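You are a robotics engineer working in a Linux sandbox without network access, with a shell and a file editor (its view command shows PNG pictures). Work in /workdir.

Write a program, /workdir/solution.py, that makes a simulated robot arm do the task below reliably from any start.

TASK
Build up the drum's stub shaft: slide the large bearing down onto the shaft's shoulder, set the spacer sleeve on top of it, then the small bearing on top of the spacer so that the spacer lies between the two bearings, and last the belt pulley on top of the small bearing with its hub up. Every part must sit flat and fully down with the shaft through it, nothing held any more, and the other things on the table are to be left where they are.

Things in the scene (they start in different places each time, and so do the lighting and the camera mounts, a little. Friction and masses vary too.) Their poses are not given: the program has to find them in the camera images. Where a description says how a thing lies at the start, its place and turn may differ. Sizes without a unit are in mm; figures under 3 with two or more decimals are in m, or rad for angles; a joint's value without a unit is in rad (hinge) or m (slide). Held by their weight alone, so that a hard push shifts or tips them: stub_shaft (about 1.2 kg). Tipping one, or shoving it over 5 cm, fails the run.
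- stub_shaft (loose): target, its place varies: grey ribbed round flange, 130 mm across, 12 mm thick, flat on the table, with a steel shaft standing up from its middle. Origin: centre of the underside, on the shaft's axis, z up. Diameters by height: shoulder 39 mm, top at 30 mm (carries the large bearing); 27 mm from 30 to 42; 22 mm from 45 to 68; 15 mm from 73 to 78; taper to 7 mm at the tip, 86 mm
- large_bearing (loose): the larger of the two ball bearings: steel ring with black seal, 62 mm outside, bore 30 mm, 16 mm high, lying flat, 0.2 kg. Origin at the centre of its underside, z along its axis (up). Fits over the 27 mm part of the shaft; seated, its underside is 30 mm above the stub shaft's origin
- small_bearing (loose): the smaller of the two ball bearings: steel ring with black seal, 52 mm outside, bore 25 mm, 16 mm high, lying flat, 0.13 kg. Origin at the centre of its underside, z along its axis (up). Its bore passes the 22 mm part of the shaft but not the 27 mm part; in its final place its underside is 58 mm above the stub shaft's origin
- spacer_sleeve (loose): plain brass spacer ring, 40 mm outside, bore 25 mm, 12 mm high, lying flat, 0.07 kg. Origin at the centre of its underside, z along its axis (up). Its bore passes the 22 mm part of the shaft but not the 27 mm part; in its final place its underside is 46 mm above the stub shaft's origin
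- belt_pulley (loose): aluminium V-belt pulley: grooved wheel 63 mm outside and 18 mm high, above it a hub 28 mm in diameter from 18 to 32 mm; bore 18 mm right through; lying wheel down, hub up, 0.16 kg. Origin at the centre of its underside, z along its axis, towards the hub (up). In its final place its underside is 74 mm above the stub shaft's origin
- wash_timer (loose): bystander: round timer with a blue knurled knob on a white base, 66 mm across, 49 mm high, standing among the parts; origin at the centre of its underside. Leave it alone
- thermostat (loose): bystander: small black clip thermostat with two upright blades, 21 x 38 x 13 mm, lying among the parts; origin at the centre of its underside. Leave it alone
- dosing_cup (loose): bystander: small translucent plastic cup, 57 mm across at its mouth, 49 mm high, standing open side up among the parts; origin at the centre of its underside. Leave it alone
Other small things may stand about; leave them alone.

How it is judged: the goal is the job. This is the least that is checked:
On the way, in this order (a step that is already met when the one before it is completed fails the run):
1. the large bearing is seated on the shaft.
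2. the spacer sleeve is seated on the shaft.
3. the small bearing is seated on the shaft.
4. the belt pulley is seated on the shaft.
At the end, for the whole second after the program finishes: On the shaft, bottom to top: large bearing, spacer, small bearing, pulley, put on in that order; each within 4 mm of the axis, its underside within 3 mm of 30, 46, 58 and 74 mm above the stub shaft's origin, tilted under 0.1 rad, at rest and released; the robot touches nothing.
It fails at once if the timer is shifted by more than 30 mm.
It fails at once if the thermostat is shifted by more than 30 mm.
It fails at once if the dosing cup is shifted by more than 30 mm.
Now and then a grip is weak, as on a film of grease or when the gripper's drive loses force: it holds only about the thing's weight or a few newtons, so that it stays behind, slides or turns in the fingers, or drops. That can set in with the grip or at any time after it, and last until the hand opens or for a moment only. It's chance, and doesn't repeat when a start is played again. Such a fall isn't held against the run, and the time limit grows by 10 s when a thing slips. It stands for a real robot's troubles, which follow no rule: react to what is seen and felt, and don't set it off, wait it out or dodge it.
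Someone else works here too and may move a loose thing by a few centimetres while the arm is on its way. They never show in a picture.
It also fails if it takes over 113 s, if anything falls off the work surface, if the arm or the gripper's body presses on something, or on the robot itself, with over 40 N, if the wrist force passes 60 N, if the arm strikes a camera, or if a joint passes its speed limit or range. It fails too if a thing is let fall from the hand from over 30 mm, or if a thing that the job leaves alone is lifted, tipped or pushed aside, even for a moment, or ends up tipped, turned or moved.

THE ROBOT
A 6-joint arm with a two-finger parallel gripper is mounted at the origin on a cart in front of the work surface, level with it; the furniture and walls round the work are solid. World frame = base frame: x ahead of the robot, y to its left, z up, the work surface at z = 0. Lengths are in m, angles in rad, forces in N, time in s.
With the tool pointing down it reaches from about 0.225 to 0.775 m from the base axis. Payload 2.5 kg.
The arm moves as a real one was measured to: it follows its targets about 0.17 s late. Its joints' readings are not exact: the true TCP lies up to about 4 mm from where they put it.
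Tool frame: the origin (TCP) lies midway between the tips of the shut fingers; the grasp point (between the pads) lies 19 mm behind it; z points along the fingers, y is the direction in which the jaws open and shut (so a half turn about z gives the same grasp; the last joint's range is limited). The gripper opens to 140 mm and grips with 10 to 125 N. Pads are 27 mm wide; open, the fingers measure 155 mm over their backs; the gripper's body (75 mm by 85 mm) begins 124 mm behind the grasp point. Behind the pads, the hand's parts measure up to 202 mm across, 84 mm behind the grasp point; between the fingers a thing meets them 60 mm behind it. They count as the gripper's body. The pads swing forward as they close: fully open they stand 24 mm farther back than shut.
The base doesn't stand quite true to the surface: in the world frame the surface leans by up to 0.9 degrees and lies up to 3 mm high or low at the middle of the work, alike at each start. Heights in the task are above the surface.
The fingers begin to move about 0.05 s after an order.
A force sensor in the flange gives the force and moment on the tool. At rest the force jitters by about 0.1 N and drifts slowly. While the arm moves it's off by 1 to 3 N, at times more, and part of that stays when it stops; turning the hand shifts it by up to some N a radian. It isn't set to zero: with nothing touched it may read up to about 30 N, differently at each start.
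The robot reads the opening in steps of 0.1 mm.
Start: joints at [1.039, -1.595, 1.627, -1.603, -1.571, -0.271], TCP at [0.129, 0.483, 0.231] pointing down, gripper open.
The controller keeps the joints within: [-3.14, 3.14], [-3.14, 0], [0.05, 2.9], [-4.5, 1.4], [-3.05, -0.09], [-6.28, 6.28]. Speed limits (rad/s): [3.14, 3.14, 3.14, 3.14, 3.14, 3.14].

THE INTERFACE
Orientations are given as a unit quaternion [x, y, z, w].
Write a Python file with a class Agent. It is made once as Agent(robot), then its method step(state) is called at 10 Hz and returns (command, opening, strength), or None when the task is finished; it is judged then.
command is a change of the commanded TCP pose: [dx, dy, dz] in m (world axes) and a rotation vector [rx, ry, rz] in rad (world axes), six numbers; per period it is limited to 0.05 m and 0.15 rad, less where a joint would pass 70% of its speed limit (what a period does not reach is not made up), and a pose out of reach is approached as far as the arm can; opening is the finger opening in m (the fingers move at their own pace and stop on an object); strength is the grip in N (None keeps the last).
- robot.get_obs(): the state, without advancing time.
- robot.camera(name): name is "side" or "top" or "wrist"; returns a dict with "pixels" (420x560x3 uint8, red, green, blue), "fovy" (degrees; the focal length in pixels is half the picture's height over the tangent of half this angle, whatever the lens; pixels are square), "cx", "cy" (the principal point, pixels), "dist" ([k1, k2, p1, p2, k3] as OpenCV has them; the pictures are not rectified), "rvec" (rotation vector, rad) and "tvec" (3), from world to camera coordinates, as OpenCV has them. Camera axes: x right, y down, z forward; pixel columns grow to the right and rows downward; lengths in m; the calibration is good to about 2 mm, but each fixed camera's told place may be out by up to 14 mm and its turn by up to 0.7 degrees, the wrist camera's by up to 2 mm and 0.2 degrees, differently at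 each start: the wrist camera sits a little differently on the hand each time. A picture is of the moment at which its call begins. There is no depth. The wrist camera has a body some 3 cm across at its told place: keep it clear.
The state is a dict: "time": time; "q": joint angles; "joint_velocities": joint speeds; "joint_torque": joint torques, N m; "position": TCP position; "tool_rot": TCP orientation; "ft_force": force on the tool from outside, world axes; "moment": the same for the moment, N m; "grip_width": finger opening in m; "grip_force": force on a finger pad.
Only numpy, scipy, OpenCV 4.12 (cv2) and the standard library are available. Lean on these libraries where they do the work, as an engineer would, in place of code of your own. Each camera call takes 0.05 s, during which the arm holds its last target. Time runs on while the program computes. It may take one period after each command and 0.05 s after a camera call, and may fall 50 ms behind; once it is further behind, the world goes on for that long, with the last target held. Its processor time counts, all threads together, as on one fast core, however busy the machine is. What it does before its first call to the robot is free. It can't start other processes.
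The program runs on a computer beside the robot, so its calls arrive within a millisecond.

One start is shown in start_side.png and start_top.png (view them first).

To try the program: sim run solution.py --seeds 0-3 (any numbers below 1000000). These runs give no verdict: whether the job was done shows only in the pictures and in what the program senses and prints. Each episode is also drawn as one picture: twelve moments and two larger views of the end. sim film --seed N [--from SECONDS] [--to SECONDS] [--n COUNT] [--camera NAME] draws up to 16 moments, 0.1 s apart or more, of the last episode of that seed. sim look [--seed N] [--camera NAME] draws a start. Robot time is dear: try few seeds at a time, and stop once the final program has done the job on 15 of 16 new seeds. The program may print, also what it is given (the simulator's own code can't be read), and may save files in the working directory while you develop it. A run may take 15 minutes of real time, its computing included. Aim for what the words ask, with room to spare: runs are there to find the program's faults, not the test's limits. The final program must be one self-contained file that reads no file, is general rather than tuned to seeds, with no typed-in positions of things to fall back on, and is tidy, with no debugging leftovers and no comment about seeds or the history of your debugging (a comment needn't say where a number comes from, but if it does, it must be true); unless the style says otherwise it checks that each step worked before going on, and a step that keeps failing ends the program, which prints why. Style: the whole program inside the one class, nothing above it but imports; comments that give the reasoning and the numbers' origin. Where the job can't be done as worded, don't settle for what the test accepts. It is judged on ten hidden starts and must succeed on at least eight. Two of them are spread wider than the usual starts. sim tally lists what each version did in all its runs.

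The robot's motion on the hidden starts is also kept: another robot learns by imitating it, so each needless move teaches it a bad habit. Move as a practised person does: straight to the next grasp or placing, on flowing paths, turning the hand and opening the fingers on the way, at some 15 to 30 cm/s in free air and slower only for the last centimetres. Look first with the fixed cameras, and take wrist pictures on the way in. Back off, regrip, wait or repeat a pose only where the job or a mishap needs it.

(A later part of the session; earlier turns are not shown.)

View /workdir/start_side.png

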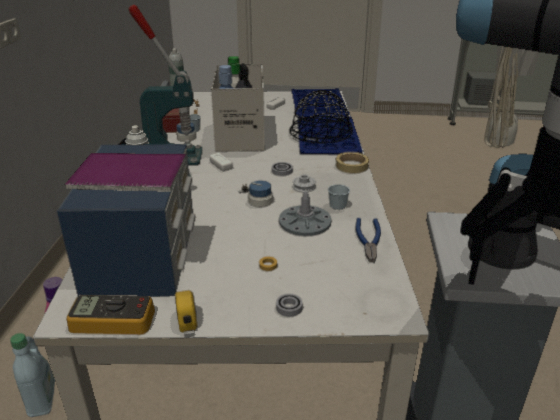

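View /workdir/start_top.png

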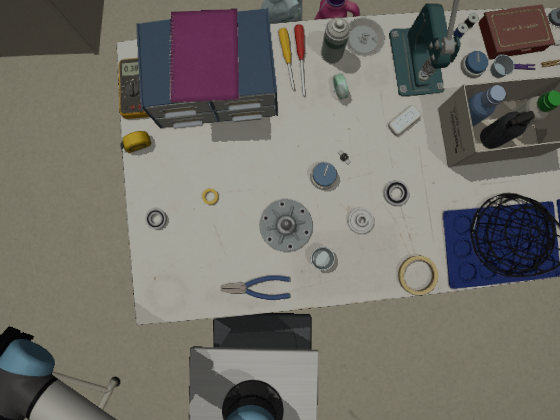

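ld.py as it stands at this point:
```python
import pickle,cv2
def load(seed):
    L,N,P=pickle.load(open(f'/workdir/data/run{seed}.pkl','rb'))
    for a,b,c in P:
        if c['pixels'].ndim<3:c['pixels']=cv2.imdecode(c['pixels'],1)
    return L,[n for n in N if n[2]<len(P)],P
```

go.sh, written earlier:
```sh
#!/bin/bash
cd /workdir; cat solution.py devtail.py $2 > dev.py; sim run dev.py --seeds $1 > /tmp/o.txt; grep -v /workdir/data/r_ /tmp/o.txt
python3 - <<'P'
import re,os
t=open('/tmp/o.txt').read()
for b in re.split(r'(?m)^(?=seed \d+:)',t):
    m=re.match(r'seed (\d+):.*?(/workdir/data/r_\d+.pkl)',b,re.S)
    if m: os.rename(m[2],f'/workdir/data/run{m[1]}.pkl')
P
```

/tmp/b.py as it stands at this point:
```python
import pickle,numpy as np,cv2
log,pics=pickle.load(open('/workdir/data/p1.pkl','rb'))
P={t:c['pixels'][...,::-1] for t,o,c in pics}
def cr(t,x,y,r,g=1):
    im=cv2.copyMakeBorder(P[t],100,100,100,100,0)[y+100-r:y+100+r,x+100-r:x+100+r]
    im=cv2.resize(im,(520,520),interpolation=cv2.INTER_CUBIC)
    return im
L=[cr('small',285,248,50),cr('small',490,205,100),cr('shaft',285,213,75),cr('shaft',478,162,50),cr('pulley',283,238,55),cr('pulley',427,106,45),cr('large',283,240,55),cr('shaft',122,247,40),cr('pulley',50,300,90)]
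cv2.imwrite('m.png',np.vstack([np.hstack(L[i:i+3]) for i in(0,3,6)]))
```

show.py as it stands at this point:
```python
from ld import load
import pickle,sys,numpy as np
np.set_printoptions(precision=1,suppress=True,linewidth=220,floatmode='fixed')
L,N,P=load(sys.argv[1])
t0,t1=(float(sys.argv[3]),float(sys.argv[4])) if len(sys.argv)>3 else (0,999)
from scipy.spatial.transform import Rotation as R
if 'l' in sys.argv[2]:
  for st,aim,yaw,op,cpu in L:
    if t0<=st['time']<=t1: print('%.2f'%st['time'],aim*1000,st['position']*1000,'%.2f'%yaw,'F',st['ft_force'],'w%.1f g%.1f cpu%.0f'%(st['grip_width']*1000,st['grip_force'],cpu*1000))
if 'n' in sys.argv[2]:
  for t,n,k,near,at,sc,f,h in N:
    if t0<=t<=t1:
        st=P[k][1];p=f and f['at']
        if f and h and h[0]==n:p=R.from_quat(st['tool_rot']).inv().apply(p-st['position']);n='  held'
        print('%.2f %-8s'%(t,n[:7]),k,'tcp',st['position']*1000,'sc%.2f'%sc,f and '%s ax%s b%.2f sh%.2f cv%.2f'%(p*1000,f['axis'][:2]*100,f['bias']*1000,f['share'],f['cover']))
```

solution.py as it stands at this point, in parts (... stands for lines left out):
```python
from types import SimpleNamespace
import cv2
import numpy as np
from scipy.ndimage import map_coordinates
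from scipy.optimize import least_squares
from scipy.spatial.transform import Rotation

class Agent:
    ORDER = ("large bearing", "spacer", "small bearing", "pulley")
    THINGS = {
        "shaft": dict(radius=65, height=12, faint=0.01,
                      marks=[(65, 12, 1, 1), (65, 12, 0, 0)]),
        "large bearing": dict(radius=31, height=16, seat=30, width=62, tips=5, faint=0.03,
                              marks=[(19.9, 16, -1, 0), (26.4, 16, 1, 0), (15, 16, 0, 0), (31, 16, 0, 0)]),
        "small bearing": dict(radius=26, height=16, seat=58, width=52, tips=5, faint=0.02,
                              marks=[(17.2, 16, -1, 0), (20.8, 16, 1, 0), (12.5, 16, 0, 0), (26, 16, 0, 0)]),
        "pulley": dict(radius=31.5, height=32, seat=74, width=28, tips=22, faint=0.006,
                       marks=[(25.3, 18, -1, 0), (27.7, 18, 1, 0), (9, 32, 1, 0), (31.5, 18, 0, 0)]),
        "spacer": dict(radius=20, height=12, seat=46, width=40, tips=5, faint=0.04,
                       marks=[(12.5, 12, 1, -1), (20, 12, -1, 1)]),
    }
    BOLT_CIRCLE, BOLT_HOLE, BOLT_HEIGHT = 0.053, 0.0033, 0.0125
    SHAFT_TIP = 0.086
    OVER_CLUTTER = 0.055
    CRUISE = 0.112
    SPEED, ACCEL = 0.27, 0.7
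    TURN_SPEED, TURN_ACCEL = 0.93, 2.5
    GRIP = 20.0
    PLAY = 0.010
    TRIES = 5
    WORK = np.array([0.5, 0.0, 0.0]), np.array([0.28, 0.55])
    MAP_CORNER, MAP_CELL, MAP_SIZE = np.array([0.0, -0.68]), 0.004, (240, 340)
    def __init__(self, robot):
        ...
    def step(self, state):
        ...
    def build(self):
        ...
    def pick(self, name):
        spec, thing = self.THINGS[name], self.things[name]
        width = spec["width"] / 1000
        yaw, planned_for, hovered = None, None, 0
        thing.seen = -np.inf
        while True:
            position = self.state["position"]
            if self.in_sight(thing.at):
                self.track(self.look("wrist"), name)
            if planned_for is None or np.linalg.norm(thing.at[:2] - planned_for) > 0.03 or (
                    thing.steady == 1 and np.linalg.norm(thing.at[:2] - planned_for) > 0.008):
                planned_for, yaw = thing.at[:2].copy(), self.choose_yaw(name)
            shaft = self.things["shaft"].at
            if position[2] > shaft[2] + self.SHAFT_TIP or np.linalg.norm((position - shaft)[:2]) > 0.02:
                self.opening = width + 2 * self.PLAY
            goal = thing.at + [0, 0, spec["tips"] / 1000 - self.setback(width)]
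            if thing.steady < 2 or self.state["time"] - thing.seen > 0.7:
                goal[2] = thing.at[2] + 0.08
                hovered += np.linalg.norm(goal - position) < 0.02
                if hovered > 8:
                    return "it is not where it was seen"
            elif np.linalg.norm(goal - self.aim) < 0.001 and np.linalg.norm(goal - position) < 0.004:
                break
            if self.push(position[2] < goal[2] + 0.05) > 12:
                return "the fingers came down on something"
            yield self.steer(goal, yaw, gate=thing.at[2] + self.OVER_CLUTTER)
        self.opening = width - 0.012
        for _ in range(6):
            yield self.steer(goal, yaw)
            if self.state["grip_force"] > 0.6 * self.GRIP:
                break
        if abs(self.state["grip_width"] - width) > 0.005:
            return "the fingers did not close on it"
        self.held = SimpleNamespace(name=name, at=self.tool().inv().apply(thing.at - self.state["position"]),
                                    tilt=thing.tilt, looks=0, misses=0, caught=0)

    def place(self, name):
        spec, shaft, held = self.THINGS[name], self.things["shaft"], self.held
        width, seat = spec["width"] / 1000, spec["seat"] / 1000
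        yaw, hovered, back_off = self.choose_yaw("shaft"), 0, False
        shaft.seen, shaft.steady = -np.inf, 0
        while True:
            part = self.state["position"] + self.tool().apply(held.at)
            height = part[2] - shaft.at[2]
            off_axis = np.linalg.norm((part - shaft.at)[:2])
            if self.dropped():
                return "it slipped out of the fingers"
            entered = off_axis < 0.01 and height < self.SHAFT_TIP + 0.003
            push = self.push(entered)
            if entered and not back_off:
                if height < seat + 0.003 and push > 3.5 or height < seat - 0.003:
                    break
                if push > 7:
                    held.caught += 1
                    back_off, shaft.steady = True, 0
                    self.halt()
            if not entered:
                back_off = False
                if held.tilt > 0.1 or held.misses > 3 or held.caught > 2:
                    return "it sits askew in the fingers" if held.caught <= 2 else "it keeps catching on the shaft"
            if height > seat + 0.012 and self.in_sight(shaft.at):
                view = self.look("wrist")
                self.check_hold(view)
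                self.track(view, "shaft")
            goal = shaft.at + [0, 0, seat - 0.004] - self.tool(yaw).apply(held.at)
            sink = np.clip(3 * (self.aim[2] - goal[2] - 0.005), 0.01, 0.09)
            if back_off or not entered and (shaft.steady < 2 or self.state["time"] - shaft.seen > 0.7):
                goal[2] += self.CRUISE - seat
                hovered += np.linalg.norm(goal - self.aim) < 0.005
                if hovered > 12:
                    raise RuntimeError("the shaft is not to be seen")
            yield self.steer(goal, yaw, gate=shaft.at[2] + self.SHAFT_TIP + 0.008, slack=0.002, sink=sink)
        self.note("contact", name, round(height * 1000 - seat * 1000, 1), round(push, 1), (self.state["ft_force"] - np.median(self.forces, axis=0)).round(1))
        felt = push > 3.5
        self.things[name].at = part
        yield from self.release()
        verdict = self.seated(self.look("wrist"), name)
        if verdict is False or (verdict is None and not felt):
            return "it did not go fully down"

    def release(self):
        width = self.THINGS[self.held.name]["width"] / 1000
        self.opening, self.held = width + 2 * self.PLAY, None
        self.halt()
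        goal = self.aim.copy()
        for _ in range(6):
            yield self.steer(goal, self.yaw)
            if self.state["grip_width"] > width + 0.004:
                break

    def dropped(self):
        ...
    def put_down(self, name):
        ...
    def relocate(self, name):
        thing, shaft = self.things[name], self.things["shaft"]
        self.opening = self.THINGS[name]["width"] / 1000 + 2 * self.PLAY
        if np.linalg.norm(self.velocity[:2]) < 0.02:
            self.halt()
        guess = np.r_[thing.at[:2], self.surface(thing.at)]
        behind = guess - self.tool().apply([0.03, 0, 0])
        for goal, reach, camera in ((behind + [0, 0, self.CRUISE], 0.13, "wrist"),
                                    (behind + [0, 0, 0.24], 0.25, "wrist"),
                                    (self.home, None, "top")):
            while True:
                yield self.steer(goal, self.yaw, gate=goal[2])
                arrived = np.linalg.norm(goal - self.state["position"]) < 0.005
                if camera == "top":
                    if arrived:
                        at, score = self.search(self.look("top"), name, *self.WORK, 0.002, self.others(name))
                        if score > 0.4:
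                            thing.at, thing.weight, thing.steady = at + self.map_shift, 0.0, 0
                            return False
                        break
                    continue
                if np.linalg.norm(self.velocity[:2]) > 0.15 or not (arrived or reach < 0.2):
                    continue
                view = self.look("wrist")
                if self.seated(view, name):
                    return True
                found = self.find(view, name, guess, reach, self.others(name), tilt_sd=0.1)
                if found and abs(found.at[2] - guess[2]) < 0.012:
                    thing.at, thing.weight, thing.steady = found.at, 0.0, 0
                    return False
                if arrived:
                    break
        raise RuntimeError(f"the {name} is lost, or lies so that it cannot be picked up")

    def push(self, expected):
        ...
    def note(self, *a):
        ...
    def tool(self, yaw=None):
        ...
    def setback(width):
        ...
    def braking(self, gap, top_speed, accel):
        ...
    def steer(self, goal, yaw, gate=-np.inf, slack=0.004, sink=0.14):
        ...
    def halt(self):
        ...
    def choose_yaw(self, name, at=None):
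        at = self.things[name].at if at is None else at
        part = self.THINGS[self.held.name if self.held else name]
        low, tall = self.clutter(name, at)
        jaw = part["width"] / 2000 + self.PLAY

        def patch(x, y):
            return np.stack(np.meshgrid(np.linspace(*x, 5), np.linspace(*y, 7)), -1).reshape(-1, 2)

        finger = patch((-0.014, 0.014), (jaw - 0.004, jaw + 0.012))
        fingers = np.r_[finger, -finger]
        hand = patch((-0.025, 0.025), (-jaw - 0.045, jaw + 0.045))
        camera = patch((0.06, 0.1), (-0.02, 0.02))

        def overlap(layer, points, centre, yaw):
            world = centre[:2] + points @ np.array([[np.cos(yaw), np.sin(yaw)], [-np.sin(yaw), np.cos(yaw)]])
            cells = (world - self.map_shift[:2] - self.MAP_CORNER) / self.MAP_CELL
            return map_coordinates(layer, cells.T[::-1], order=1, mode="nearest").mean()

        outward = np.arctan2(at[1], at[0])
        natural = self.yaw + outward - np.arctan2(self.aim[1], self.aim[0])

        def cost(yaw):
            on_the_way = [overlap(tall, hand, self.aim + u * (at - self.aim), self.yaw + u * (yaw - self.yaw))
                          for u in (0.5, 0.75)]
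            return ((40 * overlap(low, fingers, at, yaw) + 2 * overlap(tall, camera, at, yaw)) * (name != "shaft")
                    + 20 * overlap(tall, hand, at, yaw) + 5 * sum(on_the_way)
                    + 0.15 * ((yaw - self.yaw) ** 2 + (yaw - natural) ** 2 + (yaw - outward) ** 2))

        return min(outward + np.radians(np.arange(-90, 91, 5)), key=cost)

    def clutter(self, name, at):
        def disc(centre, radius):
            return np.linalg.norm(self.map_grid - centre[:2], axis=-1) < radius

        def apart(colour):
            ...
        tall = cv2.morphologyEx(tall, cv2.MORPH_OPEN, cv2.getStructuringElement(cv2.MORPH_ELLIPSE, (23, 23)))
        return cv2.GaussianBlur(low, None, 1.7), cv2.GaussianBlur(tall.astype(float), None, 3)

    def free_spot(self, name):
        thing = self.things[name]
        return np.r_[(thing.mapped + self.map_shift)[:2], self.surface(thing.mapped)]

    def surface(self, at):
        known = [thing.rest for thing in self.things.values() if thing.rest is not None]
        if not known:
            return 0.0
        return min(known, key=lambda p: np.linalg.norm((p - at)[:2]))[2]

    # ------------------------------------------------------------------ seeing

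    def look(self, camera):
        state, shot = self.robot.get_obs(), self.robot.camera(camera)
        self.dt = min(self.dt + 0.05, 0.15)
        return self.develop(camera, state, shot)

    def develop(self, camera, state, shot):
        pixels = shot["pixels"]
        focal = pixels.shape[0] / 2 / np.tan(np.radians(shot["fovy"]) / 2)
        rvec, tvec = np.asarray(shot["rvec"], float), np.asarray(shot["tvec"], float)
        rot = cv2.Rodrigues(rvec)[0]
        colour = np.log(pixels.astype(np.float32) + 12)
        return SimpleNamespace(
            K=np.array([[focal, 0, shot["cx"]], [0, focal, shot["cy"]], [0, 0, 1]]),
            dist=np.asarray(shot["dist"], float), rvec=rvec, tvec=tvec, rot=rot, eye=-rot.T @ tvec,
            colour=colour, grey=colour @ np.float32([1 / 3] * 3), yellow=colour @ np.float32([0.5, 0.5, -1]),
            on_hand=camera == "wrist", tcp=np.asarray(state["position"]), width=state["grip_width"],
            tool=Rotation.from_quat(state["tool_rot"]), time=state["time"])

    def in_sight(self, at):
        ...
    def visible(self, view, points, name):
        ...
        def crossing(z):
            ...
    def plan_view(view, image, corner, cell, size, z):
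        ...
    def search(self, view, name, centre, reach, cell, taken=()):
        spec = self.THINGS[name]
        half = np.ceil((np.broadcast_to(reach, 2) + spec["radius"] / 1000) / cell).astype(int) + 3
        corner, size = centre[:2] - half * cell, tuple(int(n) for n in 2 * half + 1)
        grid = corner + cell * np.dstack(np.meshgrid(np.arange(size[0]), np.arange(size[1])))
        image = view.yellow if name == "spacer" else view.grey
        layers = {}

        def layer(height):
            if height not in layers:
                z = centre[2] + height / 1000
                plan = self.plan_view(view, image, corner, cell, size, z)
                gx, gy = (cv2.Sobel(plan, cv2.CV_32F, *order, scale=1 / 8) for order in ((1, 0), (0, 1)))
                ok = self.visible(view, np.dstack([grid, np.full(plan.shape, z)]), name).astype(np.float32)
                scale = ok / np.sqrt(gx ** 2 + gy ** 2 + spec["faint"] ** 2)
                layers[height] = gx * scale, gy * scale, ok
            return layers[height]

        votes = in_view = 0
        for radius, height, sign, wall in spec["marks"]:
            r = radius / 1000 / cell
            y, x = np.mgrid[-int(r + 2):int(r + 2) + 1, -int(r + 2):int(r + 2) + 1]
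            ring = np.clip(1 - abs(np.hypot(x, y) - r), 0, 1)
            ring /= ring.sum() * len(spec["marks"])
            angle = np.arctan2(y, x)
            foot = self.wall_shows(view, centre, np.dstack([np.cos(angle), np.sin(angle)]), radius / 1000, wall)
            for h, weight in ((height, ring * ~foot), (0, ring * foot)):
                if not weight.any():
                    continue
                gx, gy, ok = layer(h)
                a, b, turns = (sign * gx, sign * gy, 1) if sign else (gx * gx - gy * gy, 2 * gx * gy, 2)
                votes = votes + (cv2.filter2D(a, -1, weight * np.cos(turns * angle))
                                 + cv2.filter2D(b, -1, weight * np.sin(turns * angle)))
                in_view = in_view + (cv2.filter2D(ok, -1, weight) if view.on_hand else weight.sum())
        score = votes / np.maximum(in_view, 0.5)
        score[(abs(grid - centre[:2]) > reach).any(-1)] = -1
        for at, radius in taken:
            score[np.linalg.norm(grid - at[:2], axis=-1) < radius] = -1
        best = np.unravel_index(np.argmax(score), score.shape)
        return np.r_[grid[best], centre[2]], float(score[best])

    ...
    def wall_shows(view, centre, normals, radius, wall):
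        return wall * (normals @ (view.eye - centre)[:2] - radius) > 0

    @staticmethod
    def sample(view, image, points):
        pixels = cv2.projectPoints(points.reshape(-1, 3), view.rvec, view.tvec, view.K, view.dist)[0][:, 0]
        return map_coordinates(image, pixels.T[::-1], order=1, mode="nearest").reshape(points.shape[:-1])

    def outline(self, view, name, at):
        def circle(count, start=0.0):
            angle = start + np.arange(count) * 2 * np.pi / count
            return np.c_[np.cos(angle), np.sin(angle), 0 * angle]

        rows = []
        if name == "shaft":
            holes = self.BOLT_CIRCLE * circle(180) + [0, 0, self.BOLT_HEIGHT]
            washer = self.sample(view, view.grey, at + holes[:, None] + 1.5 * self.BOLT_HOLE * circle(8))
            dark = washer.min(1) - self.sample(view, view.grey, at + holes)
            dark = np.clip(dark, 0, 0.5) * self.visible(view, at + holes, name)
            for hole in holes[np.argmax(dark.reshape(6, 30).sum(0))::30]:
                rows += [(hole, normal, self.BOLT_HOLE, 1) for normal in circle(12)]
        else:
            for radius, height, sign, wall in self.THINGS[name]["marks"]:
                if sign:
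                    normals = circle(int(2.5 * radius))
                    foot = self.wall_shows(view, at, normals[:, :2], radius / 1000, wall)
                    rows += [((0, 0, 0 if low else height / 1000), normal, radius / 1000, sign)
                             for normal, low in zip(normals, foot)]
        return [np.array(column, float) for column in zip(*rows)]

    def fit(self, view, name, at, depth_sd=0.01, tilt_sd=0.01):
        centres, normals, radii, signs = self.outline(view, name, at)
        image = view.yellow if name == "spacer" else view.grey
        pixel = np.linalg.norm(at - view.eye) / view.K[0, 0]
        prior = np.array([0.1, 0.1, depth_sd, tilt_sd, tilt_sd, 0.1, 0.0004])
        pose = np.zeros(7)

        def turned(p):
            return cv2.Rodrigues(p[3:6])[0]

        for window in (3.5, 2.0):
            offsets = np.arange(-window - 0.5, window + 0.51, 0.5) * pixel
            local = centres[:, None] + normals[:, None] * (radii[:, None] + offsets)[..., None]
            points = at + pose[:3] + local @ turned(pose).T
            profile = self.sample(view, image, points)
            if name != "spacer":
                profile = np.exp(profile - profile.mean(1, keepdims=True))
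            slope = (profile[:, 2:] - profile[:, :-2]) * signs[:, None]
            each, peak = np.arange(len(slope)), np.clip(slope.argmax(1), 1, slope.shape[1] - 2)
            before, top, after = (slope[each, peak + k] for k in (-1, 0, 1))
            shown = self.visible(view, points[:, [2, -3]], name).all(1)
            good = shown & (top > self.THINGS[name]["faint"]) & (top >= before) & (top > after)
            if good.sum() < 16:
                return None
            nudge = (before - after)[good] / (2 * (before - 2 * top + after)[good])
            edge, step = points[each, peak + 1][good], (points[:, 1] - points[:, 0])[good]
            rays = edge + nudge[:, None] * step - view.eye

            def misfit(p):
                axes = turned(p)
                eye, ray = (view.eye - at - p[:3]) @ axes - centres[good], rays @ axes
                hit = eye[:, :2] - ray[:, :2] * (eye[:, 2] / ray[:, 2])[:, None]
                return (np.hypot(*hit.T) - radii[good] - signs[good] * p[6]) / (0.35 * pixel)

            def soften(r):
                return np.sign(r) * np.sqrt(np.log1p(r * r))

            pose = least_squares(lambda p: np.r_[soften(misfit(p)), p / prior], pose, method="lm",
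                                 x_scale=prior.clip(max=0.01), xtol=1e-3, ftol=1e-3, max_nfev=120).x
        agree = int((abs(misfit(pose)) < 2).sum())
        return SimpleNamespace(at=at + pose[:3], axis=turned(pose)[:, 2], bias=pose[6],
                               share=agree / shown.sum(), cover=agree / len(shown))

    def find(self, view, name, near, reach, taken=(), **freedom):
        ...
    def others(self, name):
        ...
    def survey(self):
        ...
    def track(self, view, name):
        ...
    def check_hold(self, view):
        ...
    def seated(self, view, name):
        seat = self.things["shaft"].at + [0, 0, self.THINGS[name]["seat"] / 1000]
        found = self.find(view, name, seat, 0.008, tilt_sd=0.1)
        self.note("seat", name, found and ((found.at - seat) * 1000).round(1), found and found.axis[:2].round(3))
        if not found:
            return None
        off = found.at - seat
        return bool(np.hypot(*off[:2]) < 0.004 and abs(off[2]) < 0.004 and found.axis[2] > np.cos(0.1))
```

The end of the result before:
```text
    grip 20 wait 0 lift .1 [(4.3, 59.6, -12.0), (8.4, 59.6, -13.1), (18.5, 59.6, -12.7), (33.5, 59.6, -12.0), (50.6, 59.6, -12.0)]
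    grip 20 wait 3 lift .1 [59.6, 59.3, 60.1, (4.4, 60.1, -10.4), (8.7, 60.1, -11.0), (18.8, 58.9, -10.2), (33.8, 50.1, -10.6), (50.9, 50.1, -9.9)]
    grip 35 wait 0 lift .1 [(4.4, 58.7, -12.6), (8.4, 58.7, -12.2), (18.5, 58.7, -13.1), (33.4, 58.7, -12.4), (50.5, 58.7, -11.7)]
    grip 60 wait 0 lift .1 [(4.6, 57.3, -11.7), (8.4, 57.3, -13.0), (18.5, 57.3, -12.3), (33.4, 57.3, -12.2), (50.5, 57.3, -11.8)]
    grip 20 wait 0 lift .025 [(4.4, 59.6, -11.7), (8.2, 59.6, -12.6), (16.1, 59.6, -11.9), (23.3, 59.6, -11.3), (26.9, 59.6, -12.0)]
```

```bash
cd /workdir; sed -i 's/0.053, 0.0033, 0.0125/0.053, 0.0045, 0.0125/; s/1.5 \* self.BOLT_HOLE/1.35 * self.BOLT_HOLE/' solution.py; cat > calib2.py <<'E'
from ld import load
import pickle,sys
from solution import *
np.set_printoptions(precision=2,suppress=True,linewidth=220,floatmode='fixed')
A=Agent(None)
def rim(v,at,r,h,sign=None,img=None):
    d=(at-v.eye)[:2];a0=np.arctan2(d[1],d[0]);a=a0+np.radians(np.arange(-90,91,5));off=np.arange(-2.4,2.41,.2)/1000
    n=np.c_[np.cos(a),np.sin(a),0*a];P=at+[0,0,h]+n[:,None]*(r+off)[None,:,None]
    pr=np.exp(A.sample(v,v.grey,P));sl=pr[:,4:]-pr[:,:-4];sl=sl*sign if sign else abs(sl)
    w=np.clip(sl-.7*sl.max(1,keepdims=True),0,None);e=(w*off[2:-2]).sum(1)/(w.sum(1)+1e-9)*1000
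    ok=A.visible(v,P[:,12],'x')&(sl.max(1)>3)&(np.exp(abs(np.log(pr[:,0]/pr[:,-1])))<1.7)
    return np.where(ok,e,np.nan)
out={};ims={}
for seed in sys.argv[1:]:
    L,N,P=load(seed)
    for t,n,k,near,at,sc,f,h in N:
        if not f or f['cover']<.45 or n=='spacer':continue
        A.held=h and SimpleNamespace(name=h[0],at=h[1])
        if h and h[0]==n:continue
        v=A.develop(*P[k]);g=A.fit(v,n,f['at'])
        if not g:continue
        sp=A.THINGS[n];hh=.018 if n=='pulley' else sp['height']/1000
        out.setdefault(n,[]).append((rim(v,g.at,sp['radius']/1000,hh,{'pulley':None}.get(n,1)),g.bias))
A.held=None
log,pics=pickle.load(open('data/p1.pkl','rb'))
for t,o,c in pics:
    v=A.develop('wrist',o,c);at,sc=A.search(v,'shaft',np.array([.472,.007,0]),.01,.0015);g=A.fit(v,'shaft',at) if sc>.5 else None
    if g and g.cover>.8:
        out.setdefault('free shaft',[]).append((rim(v,g.at,.065,.012,1),g.bias));print(g.at*1000,g.cover)
for n,o in out.items():
    e=np.array([x[0] for x in o]);print(n,len(o),'bias',np.median([x[1] for x in o])*1000,np.array([np.nanmedian(e[:,i:i+4]) for i in range(0,36,4)]))
E
python3 calib2.py 1 2 3 2>&1 | grep -v -i warn
```

```text
[471.42   5.90  -1.16] 0.8194444444444444
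[471.53   6.37  -0.66] 0.875
[471.64   6.65  -0.43] 0.9027777777777778
[471.69   6.77  -0.28] 0.8194444444444444
[472.78   7.05   0.93] 0.9305555555555556
[472.96   7.03   1.07] 0.8333333333333334
[473.02   7.07   1.40] 0.8333333333333334
[473.01   7.05   1.13] 0.8333333333333334
large bearing 32 bias 0.1447503317848538 [0.31 0.26 0.23 0.32 0.28 0.25 0.25 0.22 0.29]
shaft 86 bias 0.00293401469299234 [-0.57 -0.84 -0.93 -1.00 -0.98 -0.96 -0.98 -0.76 -0.58]
small bearing 50 bias 0.2581398075104143 [-0.33 -0.39 -0.33 -0.27 -0.25 -0.24 -0.18 -0.23 -0.17]
pulley 28 bias -0.05178315470821361 [ 0.02 -0.24  0.18  0.32  0.28  0.38  0.33  0.00 -0.18]
free shaft 8 bias -0.1729827633886167 [-0.46 -0.90 -0.88 -0.90 -0.93 -1.00 -0.94 -0.87 -0.61]
```

```bash
cd /workdir; python3 - <<'E'
s=open('solution.py').read()
s=s.replace("(19.9, 16, -1, 0), (26.4, 16, 1, 0)","(19.6, 16, -1, 0), (26.4, 16, 1, 0)").replace("(17.2, 16, -1, 0), (20.8, 16, 1, 0)","(17.2, 16, -1, 0), (21.3, 16, 1, 0)")
s=s.replace("(25.3, 18, -1, 0), (27.7, 18, 1, 0)","(25.5, 18, -1, 0), (27.8, 18, 1, 0)").replace("0.0045, 0.0125","0.0045, 0.014")
s=s.replace('''        image = view.yellow if name == "spacer" else view.grey
        pixel =''','''        pixel =''')
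s=s.replace('''            profile = self.sample(view, image, points)
            if name != "spacer":
                profile = np.exp(profile - profile.mean(1, keepdims=True))
''','''            profile = np.exp(self.sample(view, view.grey, points))
            level = profile.mean(1, keepdims=True)
            if name == "spacer":
                profile *= self.sample(view, view.yellow, points) - np.median(view.yellow[::8, ::8])
            profile /= level
''')
open('solution.py','w').write(s)
E
cat > refit.py <<'E'
from ld import load
import sys
from solution import *
np.set_printoptions(precision=1,suppress=True,linewidth=220,floatmode='fixed')
A=Agent(None)
for seed in sys.argv[2:]:
    L,N,P=load(seed)
    for i,(t,n,k,near,at,sc,f,h) in enumerate(N):
        if not n.startswith(sys.argv[1]) or not f or (i%3 and not(near[2]>.03 and not h)):continue
        A.held=h and SimpleNamespace(name=h[0],at=h[1]);v=A.develop(*P[k]);hd=h and h[0]==n
        g=A.fit(v,n,at,**(dict(tilt_sd=.1) if near[2]>.02 else {}))
        if not g:continue
        c=(lambda p:v.tool.inv().apply(p-v.tcp)) if hd else (lambda p:p)
        print(seed,'%.1f'%t,'held' if hd else '    ',c(f['at'])*1000,'new',c(g.at)*1000,g.axis[:2]*100,'b%.2f sh%.2f'%(g.bias*1000,g.share))
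E
python3 refit.py spacer 1 2 3
```

```text
1 10.5      [ 438.5 -103.3    1.1] new [ 438.6 -103.3    1.7] [0.9 0.4] b0.79 sh0.74
1 10.9      [ 438.5 -103.0   -0.3] new [ 439.1 -103.1    0.5] [0.4 0.3] b0.38 sh0.75
1 11.4      [ 438.7 -103.4   -0.2] new [ 439.0 -103.4    0.3] [ 0.7 -0.0] b0.37 sh0.80
1 12.8 held [ 0.1 -1.2  4.4] new [ 0.6 -1.2  4.2] [0.7 0.8] b0.36 sh0.86
1 13.2 held [ 0.3 -1.2  3.0] new [-0.2 -1.6  5.9] [ 2.3 -1.9] b0.33 sh0.81
1 13.7 held [-1.1 -1.2  9.2] new [ 0.0 -1.4  5.8] [2.5 0.6] b0.12 sh0.90
1 14.1 held [-1.5 -1.0 10.1] new [-1.3 -1.4  8.3] [5.4 0.6] b0.16 sh0.75
1 14.6 held [-1.4 -1.5  9.2] new [-3.7 -1.0 12.0] [9.4 4.1] b0.54 sh0.75
1 15.7      [457.5 143.6  45.1] new [456.4 143.4  43.5] [3.8 0.7] b0.19 sh0.62
2 10.7      [ 468.4 -259.9   -6.8] new [ 469.9 -258.0   -2.0] [0.5 0.7] b0.67 sh0.87
2 11.1      [ 471.6 -256.1    1.2] new [ 471.4 -256.0    0.9] [0.7 0.4] b0.70 sh0.85
2 11.6      [ 471.8 -255.5    0.9] new [ 471.9 -255.5    0.9] [0.6 0.2] b0.47 sh0.89
2 12.0      [ 471.9 -255.2    0.9] new [ 472.0 -255.1    0.6] [ 0.3 -0.0] b0.49 sh0.84
2 12.5      [ 472.0 -255.3    1.1] new [ 472.0 -255.3    0.9] [ 0.7 -0.0] b0.42 sh0.95
2 14.3 held [-0.2  0.4  4.1] new [-0.1  0.7  4.1] [4.3 2.2] b0.53 sh0.83
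2 14.7 held [-0.0  0.8  5.9] new [-0.2  0.5  4.9] [ 1.4 -0.3] b0.34 sh0.78
2 15.2 held [-0.9  0.7  6.4] new [-1.1  0.6  6.0] [3.3 0.6] b0.42 sh0.75
2 16.4      [536.7   8.3  48.4] new [534.9   8.3  45.3] [4.1 0.6] b0.17 sh0.59
3 8.5      [ 594.5 -185.4    1.4] new [ 594.5 -184.9    2.1] [0.1 0.5] b0.66 sh0.88
3 9.0      [ 594.1 -185.6   -0.1] new [ 594.2 -185.0    0.8] [0.0 0.5] b0.72 sh0.84
3 9.4      [ 594.6 -183.7    2.4] new [ 594.5 -183.7    1.9] [0.0 0.4] b0.59 sh0.85
3 9.9      [ 594.7 -183.6    2.5] new [ 594.7 -183.5    2.6] [ 0.8 -0.1] b0.43 sh1.00
3 10.3      [ 594.9 -184.0    3.1] new [ 595.0 -183.9    3.4] [ 0.8 -0.2] b0.38 sh0.99
3 11.7 held [ 0.1 -0.0  4.4] new [-0.5  0.0  5.8] [4.8 0.0] b0.01 sh0.98
3 12.2 held [-1.0  0.0  6.6] new [-0.4  0.0  5.3] [4.9 1.4] b0.06 sh0.98
3 13.7      [542.7 -51.5  51.6] new [541.3 -51.6  48.4] [2.1 0.7] b0.10 sh0.85
```

```bash
cd /workdir; cat > crop.py <<'E'
from ld import load
from solution import *
import sys
A=Agent(None);o=[]
for a in sys.argv[2:]:
    seed,t0=a.split(':');L,N,P=load(seed)
    t,n,k,near,at,sc,f,h=min((x for x in N if x[1].startswith(sys.argv[1])),key=lambda x:abs(x[0]-float(t0)))
    v=A.develop(*P[k]);p=f['at'] if f else near
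    u=cv2.projectPoints(p[None]+[0,0,.01],v.rvec,v.tvec,v.K,v.dist)[0].ravel();r=int((A.THINGS[n]['radius']+15)/1000*v.K[0,0]/np.linalg.norm(p-v.eye))
    im=cv2.getRectSubPix(P[k][2]['pixels'],(2*r,2*r),tuple(u));im=cv2.resize(im[...,::-1],(400,400),interpolation=cv2.INTER_CUBIC).astype('f4')
    o.append((255*(im/np.percentile(im,98)).clip(0,1)**.7).astype('u1'))
while len(o)%4:o.append(o[0]*0)
cv2.imwrite('m.png',np.vstack([np.hstack(o[i:i+4]) for i in range(0,len(o),4)]))
E
python3 crop.py spacer 1:12.8 1:13.7 1:14.6 1:15.7 2:14.3 2:16.4 3:12.2 3:13.7
```

View /workdir/m.png

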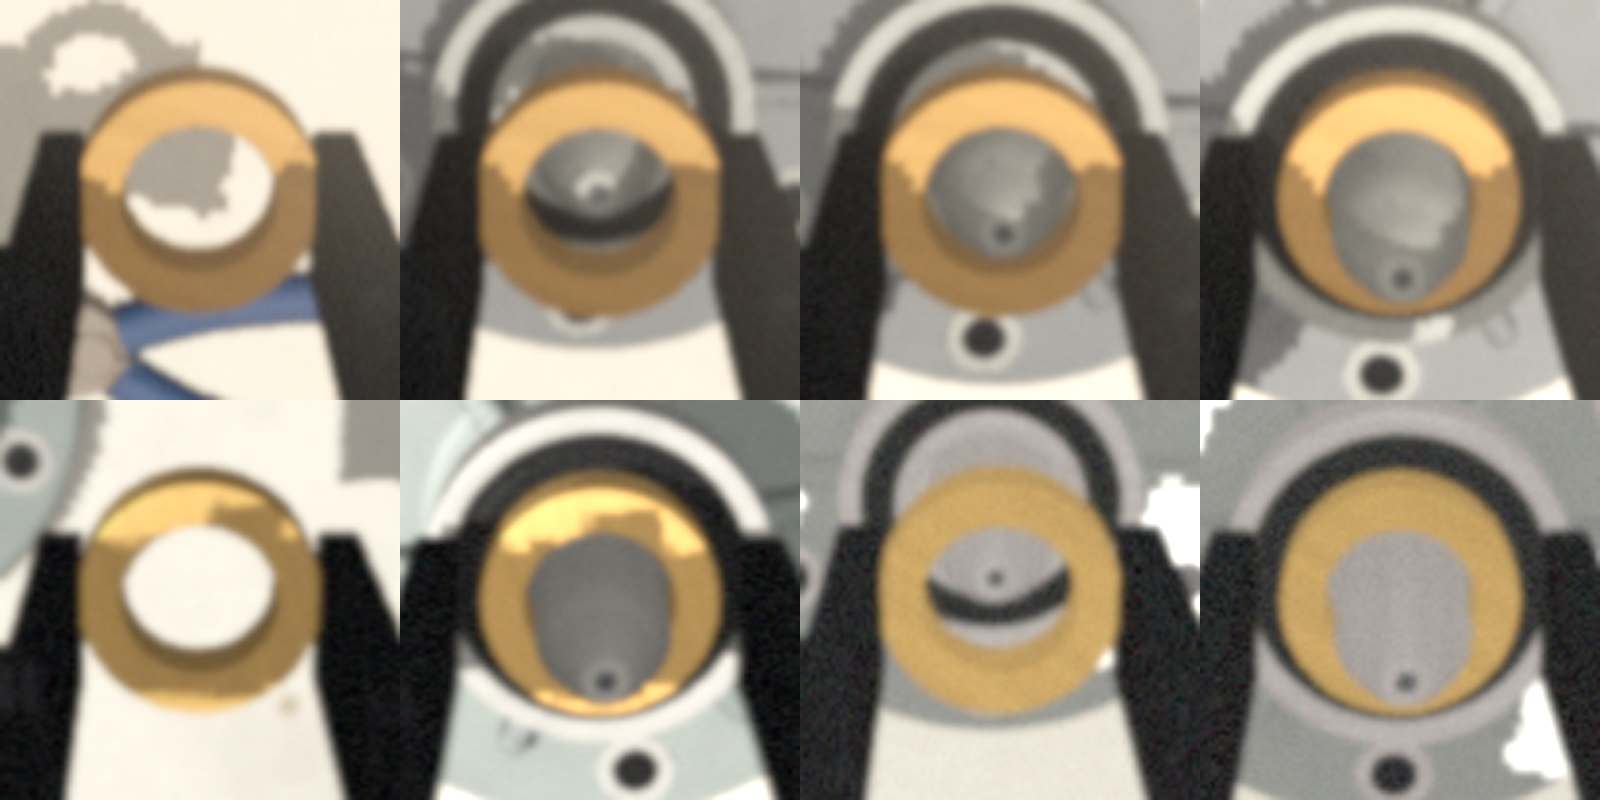

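```bash
cd /workdir; cat > sp.py <<'E'
from ld import load
import sys,re
src=open('solution.py').read()
import numpy as np
np.set_printoptions(precision=1,suppress=True,linewidth=220,floatmode='fixed')
D={s:load(s) for s in(1,2,3)}
old=src[src.index('            profile = np.exp(self.sample(view, view.grey'):src.index('            slope = (profile')]
def var(g,pw,top,bsd):
    s=src.replace(old,f'''            r_,g_,b_=(np.clip(np.exp(self.sample(view,view.colour[...,i].copy(),points))-12,0,None)**{g} for i in range(3))
            k=np.exp(np.median(view.yellow[::8,::8]))**{g}
            m=(r_+g_)/2
            profile=(m-k*b_)/(m+8**{g})**{pw}
            profile/=(m.mean(1,keepdims=True)+1)**(1-{pw})
''').replace("0.1, 0.0004])",f"0.1, {bsd}])")
    if top:s=s.replace("for normal, low in zip(normals, foot)]","for normal, low in zip(normals, foot) if not low]")
    ns={};exec(s,ns);return ns
for cfg in[(1,0,0,4e-4),(1,0,1,4e-4),(1,0,1,2e-5),(2.2,0,1,2e-5),(1,0,0,2e-5),(2.2,0,0,2e-5),(1,.5,0,4e-4),(1,1,0,4e-4),(2.2,.5,0,4e-4)]:
    ns=var(*cfg);A=ns['Agent'](None);o=[]
    for seed,(L,N,P) in D.items():
        H=[];T=[]
        for t,n,k,near,at,sc,f,h in N:
            if n!='spacer' or not f or f['cover']<.6:continue
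            A.held=h and ns['SimpleNamespace'](name=h[0],at=h[1]);v=A.develop(*P[k])
            if h and near[2]>.085:
                g=A.fit(v,n,at,tilt_sd=.1);H.append(np.r_[v.tool.inv().apply(g.at-v.tcp)[[0,2]]*1000,g.axis[0]*100,g.bias*1e4])
            elif near[2]<.02 and v.tcp[2]<.08 and np.linalg.norm((v.tcp-near)[:2])<.03: g=A.fit(v,n,at);T.append(g.at[2]*1000)
        o.append(f'{np.mean(H,0)} {np.std(H,0)[:3]} T{np.mean(T):.1f}±{np.std(T):.1f}')
    print(cfg,*o,sep=' | ')
E
python3 sp.py; for s in 1 2 3; do python3 show.py $s l | grep -m1 'w3[78].. g' ; done
```

```text
(1, 0, 0, 0.0004) | [0.8 3.7 0.2 3.1] [0.0 0.0 0.0] T0.4±0.4 | [-0.2  4.6  3.7  4.5] [0.3 0.6 1.0] T1.0±0.3 | [-0.1  4.8  3.0  1.1] [0.3 0.6 1.3] T2.9±0.4
(1, 0, 1, 0.0004) | [ 1.2  3.3 -0.2  1.2] [0.0 0.0 0.0] T0.5±0.4 | [1.0 2.7 1.0 2.4] [0.2 0.4 1.1] T0.9±0.5 | [ 0.9  3.8 -0.4 -0.9] [0.5 1.0 1.6] T2.3±0.5
(1, 0, 1, 2e-05) | [ 2.1  1.9 -2.1  0.0] [0.0 0.0 0.0] T-0.2±0.3 | [ 2.0  1.3 -0.4  0.0] [0.3 0.5 1.2] T0.2±0.5 | [ 0.5  4.3  0.5 -0.0] [0.7 1.3 1.8] T1.6±0.5
(2.2, 0, 1, 2e-05) | [0.9 3.7 1.8 0.0] [0.0 0.0 0.0] T1.2±0.4 | [-0.6  5.8  2.0 -0.0] [0.5 0.9 1.2] T1.4±0.6 | [0.4 3.6 2.0 0.0] [0.7 1.3 2.4] T3.8±0.2
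(1, 0, 0, 2e-05) | [-0.5  6.5  5.5  0.1] [0.0 0.0 0.0] T-1.4±0.4 | [-1.8  7.9 11.8  0.1] [0.0 0.1 0.5] T-2.4±1.3 | [-0.5  5.6  4.9  0.0] [0.1 0.2 0.3] T-0.1±0.5
(2.2, 0, 0, 2e-05) | [ 1.6  2.6 -0.7 -0.1] [0.0 0.0 0.0] T1.7±0.4 | [ 1.4  1.9 -2.7 -0.1] [0.2 0.4 0.6] T1.8±0.8 | [0.3 3.8 2.3 0.0] [0.2 0.4 1.1] T4.4±0.2
(1, 0.5, 0, 0.0004) | [0.3 3.9 1.7 4.8] [0.0 0.0 0.0] T-0.3±0.5 | [-0.2  4.2  4.0  6.5] [0.1 0.2 0.8] T1.1±0.3 | [-0.3  5.4  3.8  0.5] [0.5 1.0 2.6] T2.9±0.3
(1, 1, 0, 0.0004) | [1.0 1.9 0.4 5.8] [0.0 0.0 0.0] T-0.4±0.5 | [-0.1  3.7  3.7  7.8] [0.0 0.2 0.6] T1.2±0.3 | [-0.3  5.3  3.3  0.8] [0.6 1.3 3.4] T2.9±0.3
(2.2, 0.5, 0, 0.0004) | [0.7 3.8 1.3 0.4] [0.0 0.0 0.0] T0.4±0.5 | [0.3 3.7 1.9 1.5] [0.1 0.3 0.4] T1.1±0.5 | [ 0.3  3.9  1.3 -0.2] [0.1 0.4 0.6] T3.0±0.5
11.64 [ 438.5 -103.3   10.4] [ 438.8 -103.4    3.9] -0.06 F [-4.7 -4.5  5.1] w37.6 g19.6 cpu59
12.88 [ 471.8 -255.3   11.7] [ 472.0 -255.4    4.9] -0.32 F [-3.3 -2.7 -3.7] w38.6 g19.7 cpu63
10.56 [ 594.5 -183.9   13.0] [ 594.6 -183.9    6.2] -0.13 F [ 1.8 -0.5  3.3] w38.5 g19.7 cpu63
Exception ignored on flushing sys.stdout:
BrokenPipeError: [Errno 32] Broken pipe
Exception ignored on flushing sys.stdout:
BrokenPipeError: [Errno 32] Broken pipe
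Traceback (most recent call last):
  File "/workdir/show.py", line 9, in <module>
    if t0<=st['time']<=t1: print('%.2f'%st['time'],aim*1000,st['position']*1000,'%.2f'%yaw,'F',st['ft_force'],'w%.1f g%.1f cpu%.0f'%(st['grip_width']*1000,st['grip_force'],cpu*1000))
                           ~~~~~^^^^^^^^^^^^^^^^^^^^^^^^^^^^^^^^^^^^^^^^^^^^^^^^^^^^^^^^^^^^^^^^^^^^^^^^^^^^^^^^^^^^^^^^^^^^^^^^^^^^^^^^^^^^^^^^^^^^^^^^^^^^^^^^^^^^^^^^^^^^^^^^^^^^^^
BrokenPipeError: [Errno 32] Broken pipe
```

```bash
cd /workdir; python3 - <<'E'
s=open('solution.py').read()
def rep(a,b):
    global s
    assert a in s,a
    s=s.replace(a,b)
old=s[s.index('            profile = np.exp(self.sample(view, view.grey'):s.index('            slope = (profile')]
rep(old,'''            profile = self.edge_profile(view, name, points)
''')
rep('''    def outline(self''','''    def edge_profile(self, view, name, points):
        brightness = np.exp(self.sample(view, view.grey, points))
        if name != "spacer":
            return brightness / brightness.mean(1, keepdims=True)
        red, green, blue = (self.sample(view, view.pixels[..., i], points) ** 2.2 for i in range(3))
        warm, cast = (red + green) / 2, np.exp(2.2 * np.median(view.yellow[::8, ::8]))
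        return (warm - cast * blue) / np.sqrt((warm + 100) * (warm.mean(1, keepdims=True) + 100))

    def outline(self''')
rep('''        return map_coordinates(image, pixels.T[::-1], order=1, mode="nearest")''','''        return map_coordinates(image, pixels.T[::-1], float, order=1, mode="nearest")''')
rep("            colour=colour, grey","            pixels=pixels, colour=colour, grey")
rep('''        if abs(self.state["grip_width"] - width) > 0.005:
            return "the fingers did not close on it"
''','''        if abs(self.state["grip_width"] - width) > 0.005:
            return "the fingers did not close on it"
        if self.state["grip_force"] < 0.6 * self.GRIP:
            return "the grip is weak"
''')
rep("        for _ in range(6):\n            yield self.steer(goal, yaw)\n","        for _ in range(4):\n            yield self.steer(goal, yaw)\n")
rep('''                self.check_hold(view)
''','''                if not entered:
                    self.check_hold(view)
''')
rep('''            goal = shaft.at + [0, 0, seat - 0.004] - self.tool(yaw).apply(held.at)
''','''            goal = self.seat(name) - [0, 0, 0.004] - self.tool(yaw).apply(held.at)
''')
rep('''        seat = self.things["shaft"].at + [0, 0, self.THINGS[name]["seat"] / 1000]
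''','''        seat = self.seat(name)
''')
a=s.index("    def surface");b=s.index("    # ------------------------------------------------------------------ seeing")
s=s[:a]+'''    def plane(self):
        rests = np.array([thing.rest for thing in self.things.values() if thing.rest is not None]).reshape(-1, 3)
        rows = np.r_[np.c_[rests[:, :2] - self.WORK[0][:2], np.ones(len(rests))] / 0.001,
                     np.diag([1 / 0.01, 1 / 0.01, 1 / 0.004])]
        return np.linalg.lstsq(rows, np.r_[rests[:, 2] / 0.001, 0, 0, 0], rcond=None)[0]

    def on_table(self, at):
        return np.r_[at[:2], self.plane() @ np.r_[(at - self.WORK[0])[:2], 1]]

    def seat(self, name):
        height = self.THINGS[name]["seat"] / 1000
        return self.things["shaft"].at + np.r_[-self.plane()[:2] * height, height]

'''+s[b:]
rep("guess = np.r_[thing.at[:2], self.surface(thing.at)]","guess = self.on_table(thing.at)")
rep("np.r_[(thing.mapped + self.map_shift)[:2], self.surface(thing.mapped)]","self.on_table(thing.mapped + self.map_shift)")
rep('''        thing.seen = -np.inf
        while True:
            position''','''        if thing.rest is None:
            thing.at = self.on_table(thing.at)
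        while True:
            position''')
rep('''+ 0.15 * ((yaw - self.yaw) ** 2 + (yaw - natural) ** 2 + (yaw - outward) ** 2))''','''+ 0.3 * (yaw - natural) ** 2 + 0.6 * np.linalg.norm((at - self.aim)[:2]) * (yaw - outward) ** 2)''')
rep("return min(outward + np.radians(np.arange(-90, 91, 5)), key=cost)","""choices = natural + np.radians(np.arange(-180, 181, 5))
        return min(choices[abs(choices - outward) < 1.6], key=cost)""")
open('solution.py','w').write(s)
E
cat > drop.py <<'E'

_B2=Agent
class Agent(_B2):
    """Test only: lets go of the first part listed when it is DROP metres from the shaft."""
    fired=False
    def step(s,st):
        r=super().step(st)
        if r is None: return r
        if not hasattr(s,'plan'):
            k=int(abs(s.things['shaft'].mapped[0])*1e5)%997;g=np.random.default_rng(k+SALT)
            s.plan={n:g.uniform(*RANGE) for n in WHICH};s.until=0
        if s.held and s.held.name in s.plan and st['position'][2]>.06 and np.linalg.norm((st['position']-s.things['shaft'].at)[:2])<s.plan[s.held.name]:
            print('%.1f TEST DROP'%st['time'],s.held.name,(st['position']-s.things['shaft'].at).round(3));del s.plan[s.held.name]
            s.until=st['time']+.05;return r[0],st['grip_width']+.004,r[2]
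        return r
E
(cat drop.py; echo "SALT=0;RANGE=(.005,.13);WHICH=Agent.ORDER") > d1.py; ./go.sh 4-7 d1.py
```

```text
seed 4: ran (54.32 s, 2.62 s of it while the program computed)
  peaks (forces smoothed over 0.04 s; joint_speed as a share of its limit): {'wrist_N': 12.21, 'joint_speed': 0.35}
  printed:
    6.3 TEST DROP large bearing [ 0.013 -0.021  0.114]
    6.6 s, large bearing: it slipped out of the fingers
    6.67 seat large bearing [ 1.6 -0.1  2.1] [-0.109  0.038]
    6.83 seat large bearing [-1.1  0.2  0.3] [-0.01  -0.005]
    9.8 TEST DROP spacer [-0.025 -0.041  0.117]
    10.1 s, spacer: it slipped out of the fingers
    10.22 seat spacer None None
    10.38 seat spacer None None
    15.12 contact spacer -0.3 10.4 [-1.2  0.9 10.4]
    15.22 seat spacer [ 0.4 -0.3 -0.3] [0.013 0.009]
    19.3 TEST DROP small bearing [0.    0.081 0.115]
    19.6 s, small bearing: it slipped out of the fingers
    19.73 seat small bearing [13.9  0.8 24.8] [-0.067  0.058]
    19.88 seat small bearing [13.  -0.7 23.5] [-0.057  0.069]
    24.18 contact small bearing 0.4 5.8 [-1.4 -0.5  5.8]
    24.27 seat small bearing [ 0.1 -0.1  0.3] [ 0.007 -0.003]
    27.0 s, pulley: it is not where it was seen
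    27.12 seat pulley None None
    27.27 seat pulley None None
    27.43 seat pulley None None
    27.57 seat pulley None None
    28.62 seat pulley None None
    37.7 s, pulley: it is not where it was seen
    37.81 seat pulley None None
    37.96 seat pulley None None
    38.11 seat pulley None None
    38.26 seat pulley None None
    39.31 seat pulley None None
    42.2 s, pulley: it is not where it was seen
    42.34 seat pulley None None
    42.49 seat pulley None None
    42.64 seat pulley None None
    42.79 seat pulley None None
    43.84 seat pulley None None
    46.6 s, pulley: it slipped out of the fingers
    46.71 seat pulley None None
    49.5 TEST DROP pulley [-0.023 -0.062  0.134]
    49.8 s, pulley: it slipped out of the fingers
    49.86 seat pulley None None
    50.01 seat pulley None None
    50.16 seat pulley None None
    50.31 seat pulley None None
    51.36 seat pulley None None
    Stopped at 51.4 s: the pulley failed 5 times; last, it slipped out of the fingers
seed 5: ran (31.7 s, 1.55 s of it while the program computed)
  peaks (forces smoothed over 0.04 s; joint_speed as a share of its limit): {'wrist_N': 9.78, 'joint_speed': 0.38}
  printed:
    5.4 TEST DROP large bearing [-0.041 -0.094  0.108]
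    5.7 s, large bearing: it slipped out of the fingers
    5.80 seat large bearing None None
    5.95 seat large bearing None None
    6.20 seat large bearing [-1.2 -1.5 -2.9] [0.131 0.124]
    6.35 seat large bearing [ 0.4  4.4 -6.1] [ 0.011 -0.29 ]
    10.67 contact large bearing 0.7 9.1 [-1.9  0.4  9.1]
    10.77 seat large bearing [ 0.3 -0.   0.8] [-0.001  0.008]
    16.1 TEST DROP spacer [-0.009 -0.076  0.116]
    16.3 s, spacer: it sits askew in the fingers
    16.47 seat spacer None None
    16.62 seat spacer None None
    16.77 seat spacer None None
    16.92 seat spacer None None
    21.12 contact spacer 0.5 9.0 [-1.8  0.7  9. ]
    21.22 seat spacer [ 0.1 -0.  -0. ] [0.028 0.006]
    24.5 TEST DROP small bearing [0.008 0.104 0.112]
    24.8 s, small bearing: it slipped out of the fingers
    24.87 seat small bearing [12.8  8.3 25.6] [-0.024  0.009]
    25.02 seat small bearing [11.6  5.7 21.4] [-0.051 -0.03 ]
    25.17 seat small bearing [11.8  6.3 24.6] [-0.071 -0.056]
    25.32 seat small bearing [ 9.3  7.2 21.3] [-0.032 -0.051]
    25.47 seat small bearing [ 8.2  8.5 20.3] [-0.011 -0.039]
    25.62 seat small bearing [ 7.9  8.9 20.2] [ 0.002 -0.019]
    26.67 seat small bearing [ 8.4 11.8 43.4] [ 0.006 -0.078]
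    Stopped at 29.4 s: the small bearing is lost, or lies so that it cannot be picked up
seed 6: ran (51.33 s, 2.02 s of it while the program computed)
  peaks (forces smoothed over 0.04 s; joint_speed as a share of its limit): {'wrist_N': 5.01, 'joint_speed': 0.35}
  printed:
    6.8 TEST DROP large bearing [ 0.001 -0.019  0.112]
    7.2 s, large bearing: it slipped out of the fingers
    7.25 seat large bearing [ 0.4 -1.1  0.8] [-0.017 -0.024]
    10.3 TEST DROP spacer [ 0.032 -0.052  0.116]
    10.6 s, spacer: it slipped out of the fingers
    10.70 seat spacer None None
    10.85 seat spacer None None
    11.00 seat spacer None None
    11.15 seat spacer None None
    12.20 seat spacer None None
    19.1 s, spacer: it is not where it was seen
    19.25 seat spacer None None
    19.40 seat spacer None None
    19.55 seat spacer None None
    19.70 seat spacer None None
    20.75 seat spacer None None
    27.6 s, spacer: it is not where it was seen
    27.79 seat spacer None None
    27.94 seat spacer None None
    28.09 seat spacer None None
    28.24 seat spacer None None
    29.29 seat spacer None None
    36.2 s, spacer: it is not where it was seen
    36.35 seat spacer None None
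    36.50 seat spacer None None
    36.65 seat spacer None None
    36.80 seat spacer None None
    37.85 seat spacer None None
    44.8 s, spacer: it is not where it was seen
    44.91 seat spacer None None
    45.06 seat spacer None None
    45.21 seat spacer None None
    45.36 seat spacer None None
    46.41 seat spacer None None
    Stopped at 49.3 s: the spacer failed 5 times; last, it is not where it was seen
seed 7: ran (46.46 s, 1.61 s of it while the program computed)
  peaks (forces smoothed over 0.04 s; joint_speed as a share of its limit): {'wrist_N': 25.49, 'joint_speed': 0.33}
  printed:
    6.7 TEST DROP large bearing [-0.021 -0.071  0.113]
    7.0 s, large bearing: it slipped out of the fingers
    7.10 seat large bearing None None
    7.25 seat large bearing None None
    9.3 s, large bearing: it is not where it was seen
    9.47 seat large bearing None None
    9.62 seat large bearing None None
    9.78 seat large bearing None None
    9.93 seat large bearing None None
    10.97 seat large bearing None None
    21.45 contact large bearing 0.4 10.5 [-1.6  1.3 10.5]
    21.55 seat large bearing [ 0.2 -0.1  0.5] [-0.    -0.009]
    25.9 TEST DROP spacer [-0.002 -0.001  0.095]
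    26.2 s, spacer: it slipped out of the fingers
    26.30 seat spacer [1.  0.8 0.4] [ 0.007 -0.001]
    31.1 TEST DROP small bearing [-0.006 -0.07   0.115]
    31.4 s, small bearing: it slipped out of the fingers
    31.45 seat small bearing [14.  -7.6 24.8] [-0.097  0.141]
    31.60 seat small bearing [12.4 -6.4 22.3] [-0.089  0.151]
    31.75 seat small bearing [ 8.6 -4.8 18.9] [-0.036  0.079]
    36.75 contact small bearing 0.3 9.2 [-2.8  0.7  9.2]
    36.85 seat small bearing [0.1 0.1 0.1] [ 0.001 -0.018]
    41.8 TEST DROP pulley [-0.003  0.002  0.112]
    43.75 contact pulley 0.1 11.9 [-2.8  1.4 11.9]
    43.85 seat pulley [ 0.5 -0.4  0.5] [-0.017  0.013]
seed 4 drawn, picture: /workdir/pics/film_45_4.png
seed 5 drawn, picture: /workdir/pics/film_45_5.png
seed 6 drawn, picture: /workdir/pics/film_45_6.png
seed 7 drawn, picture: /workdir/pics/film_45_7.png
4 run
```

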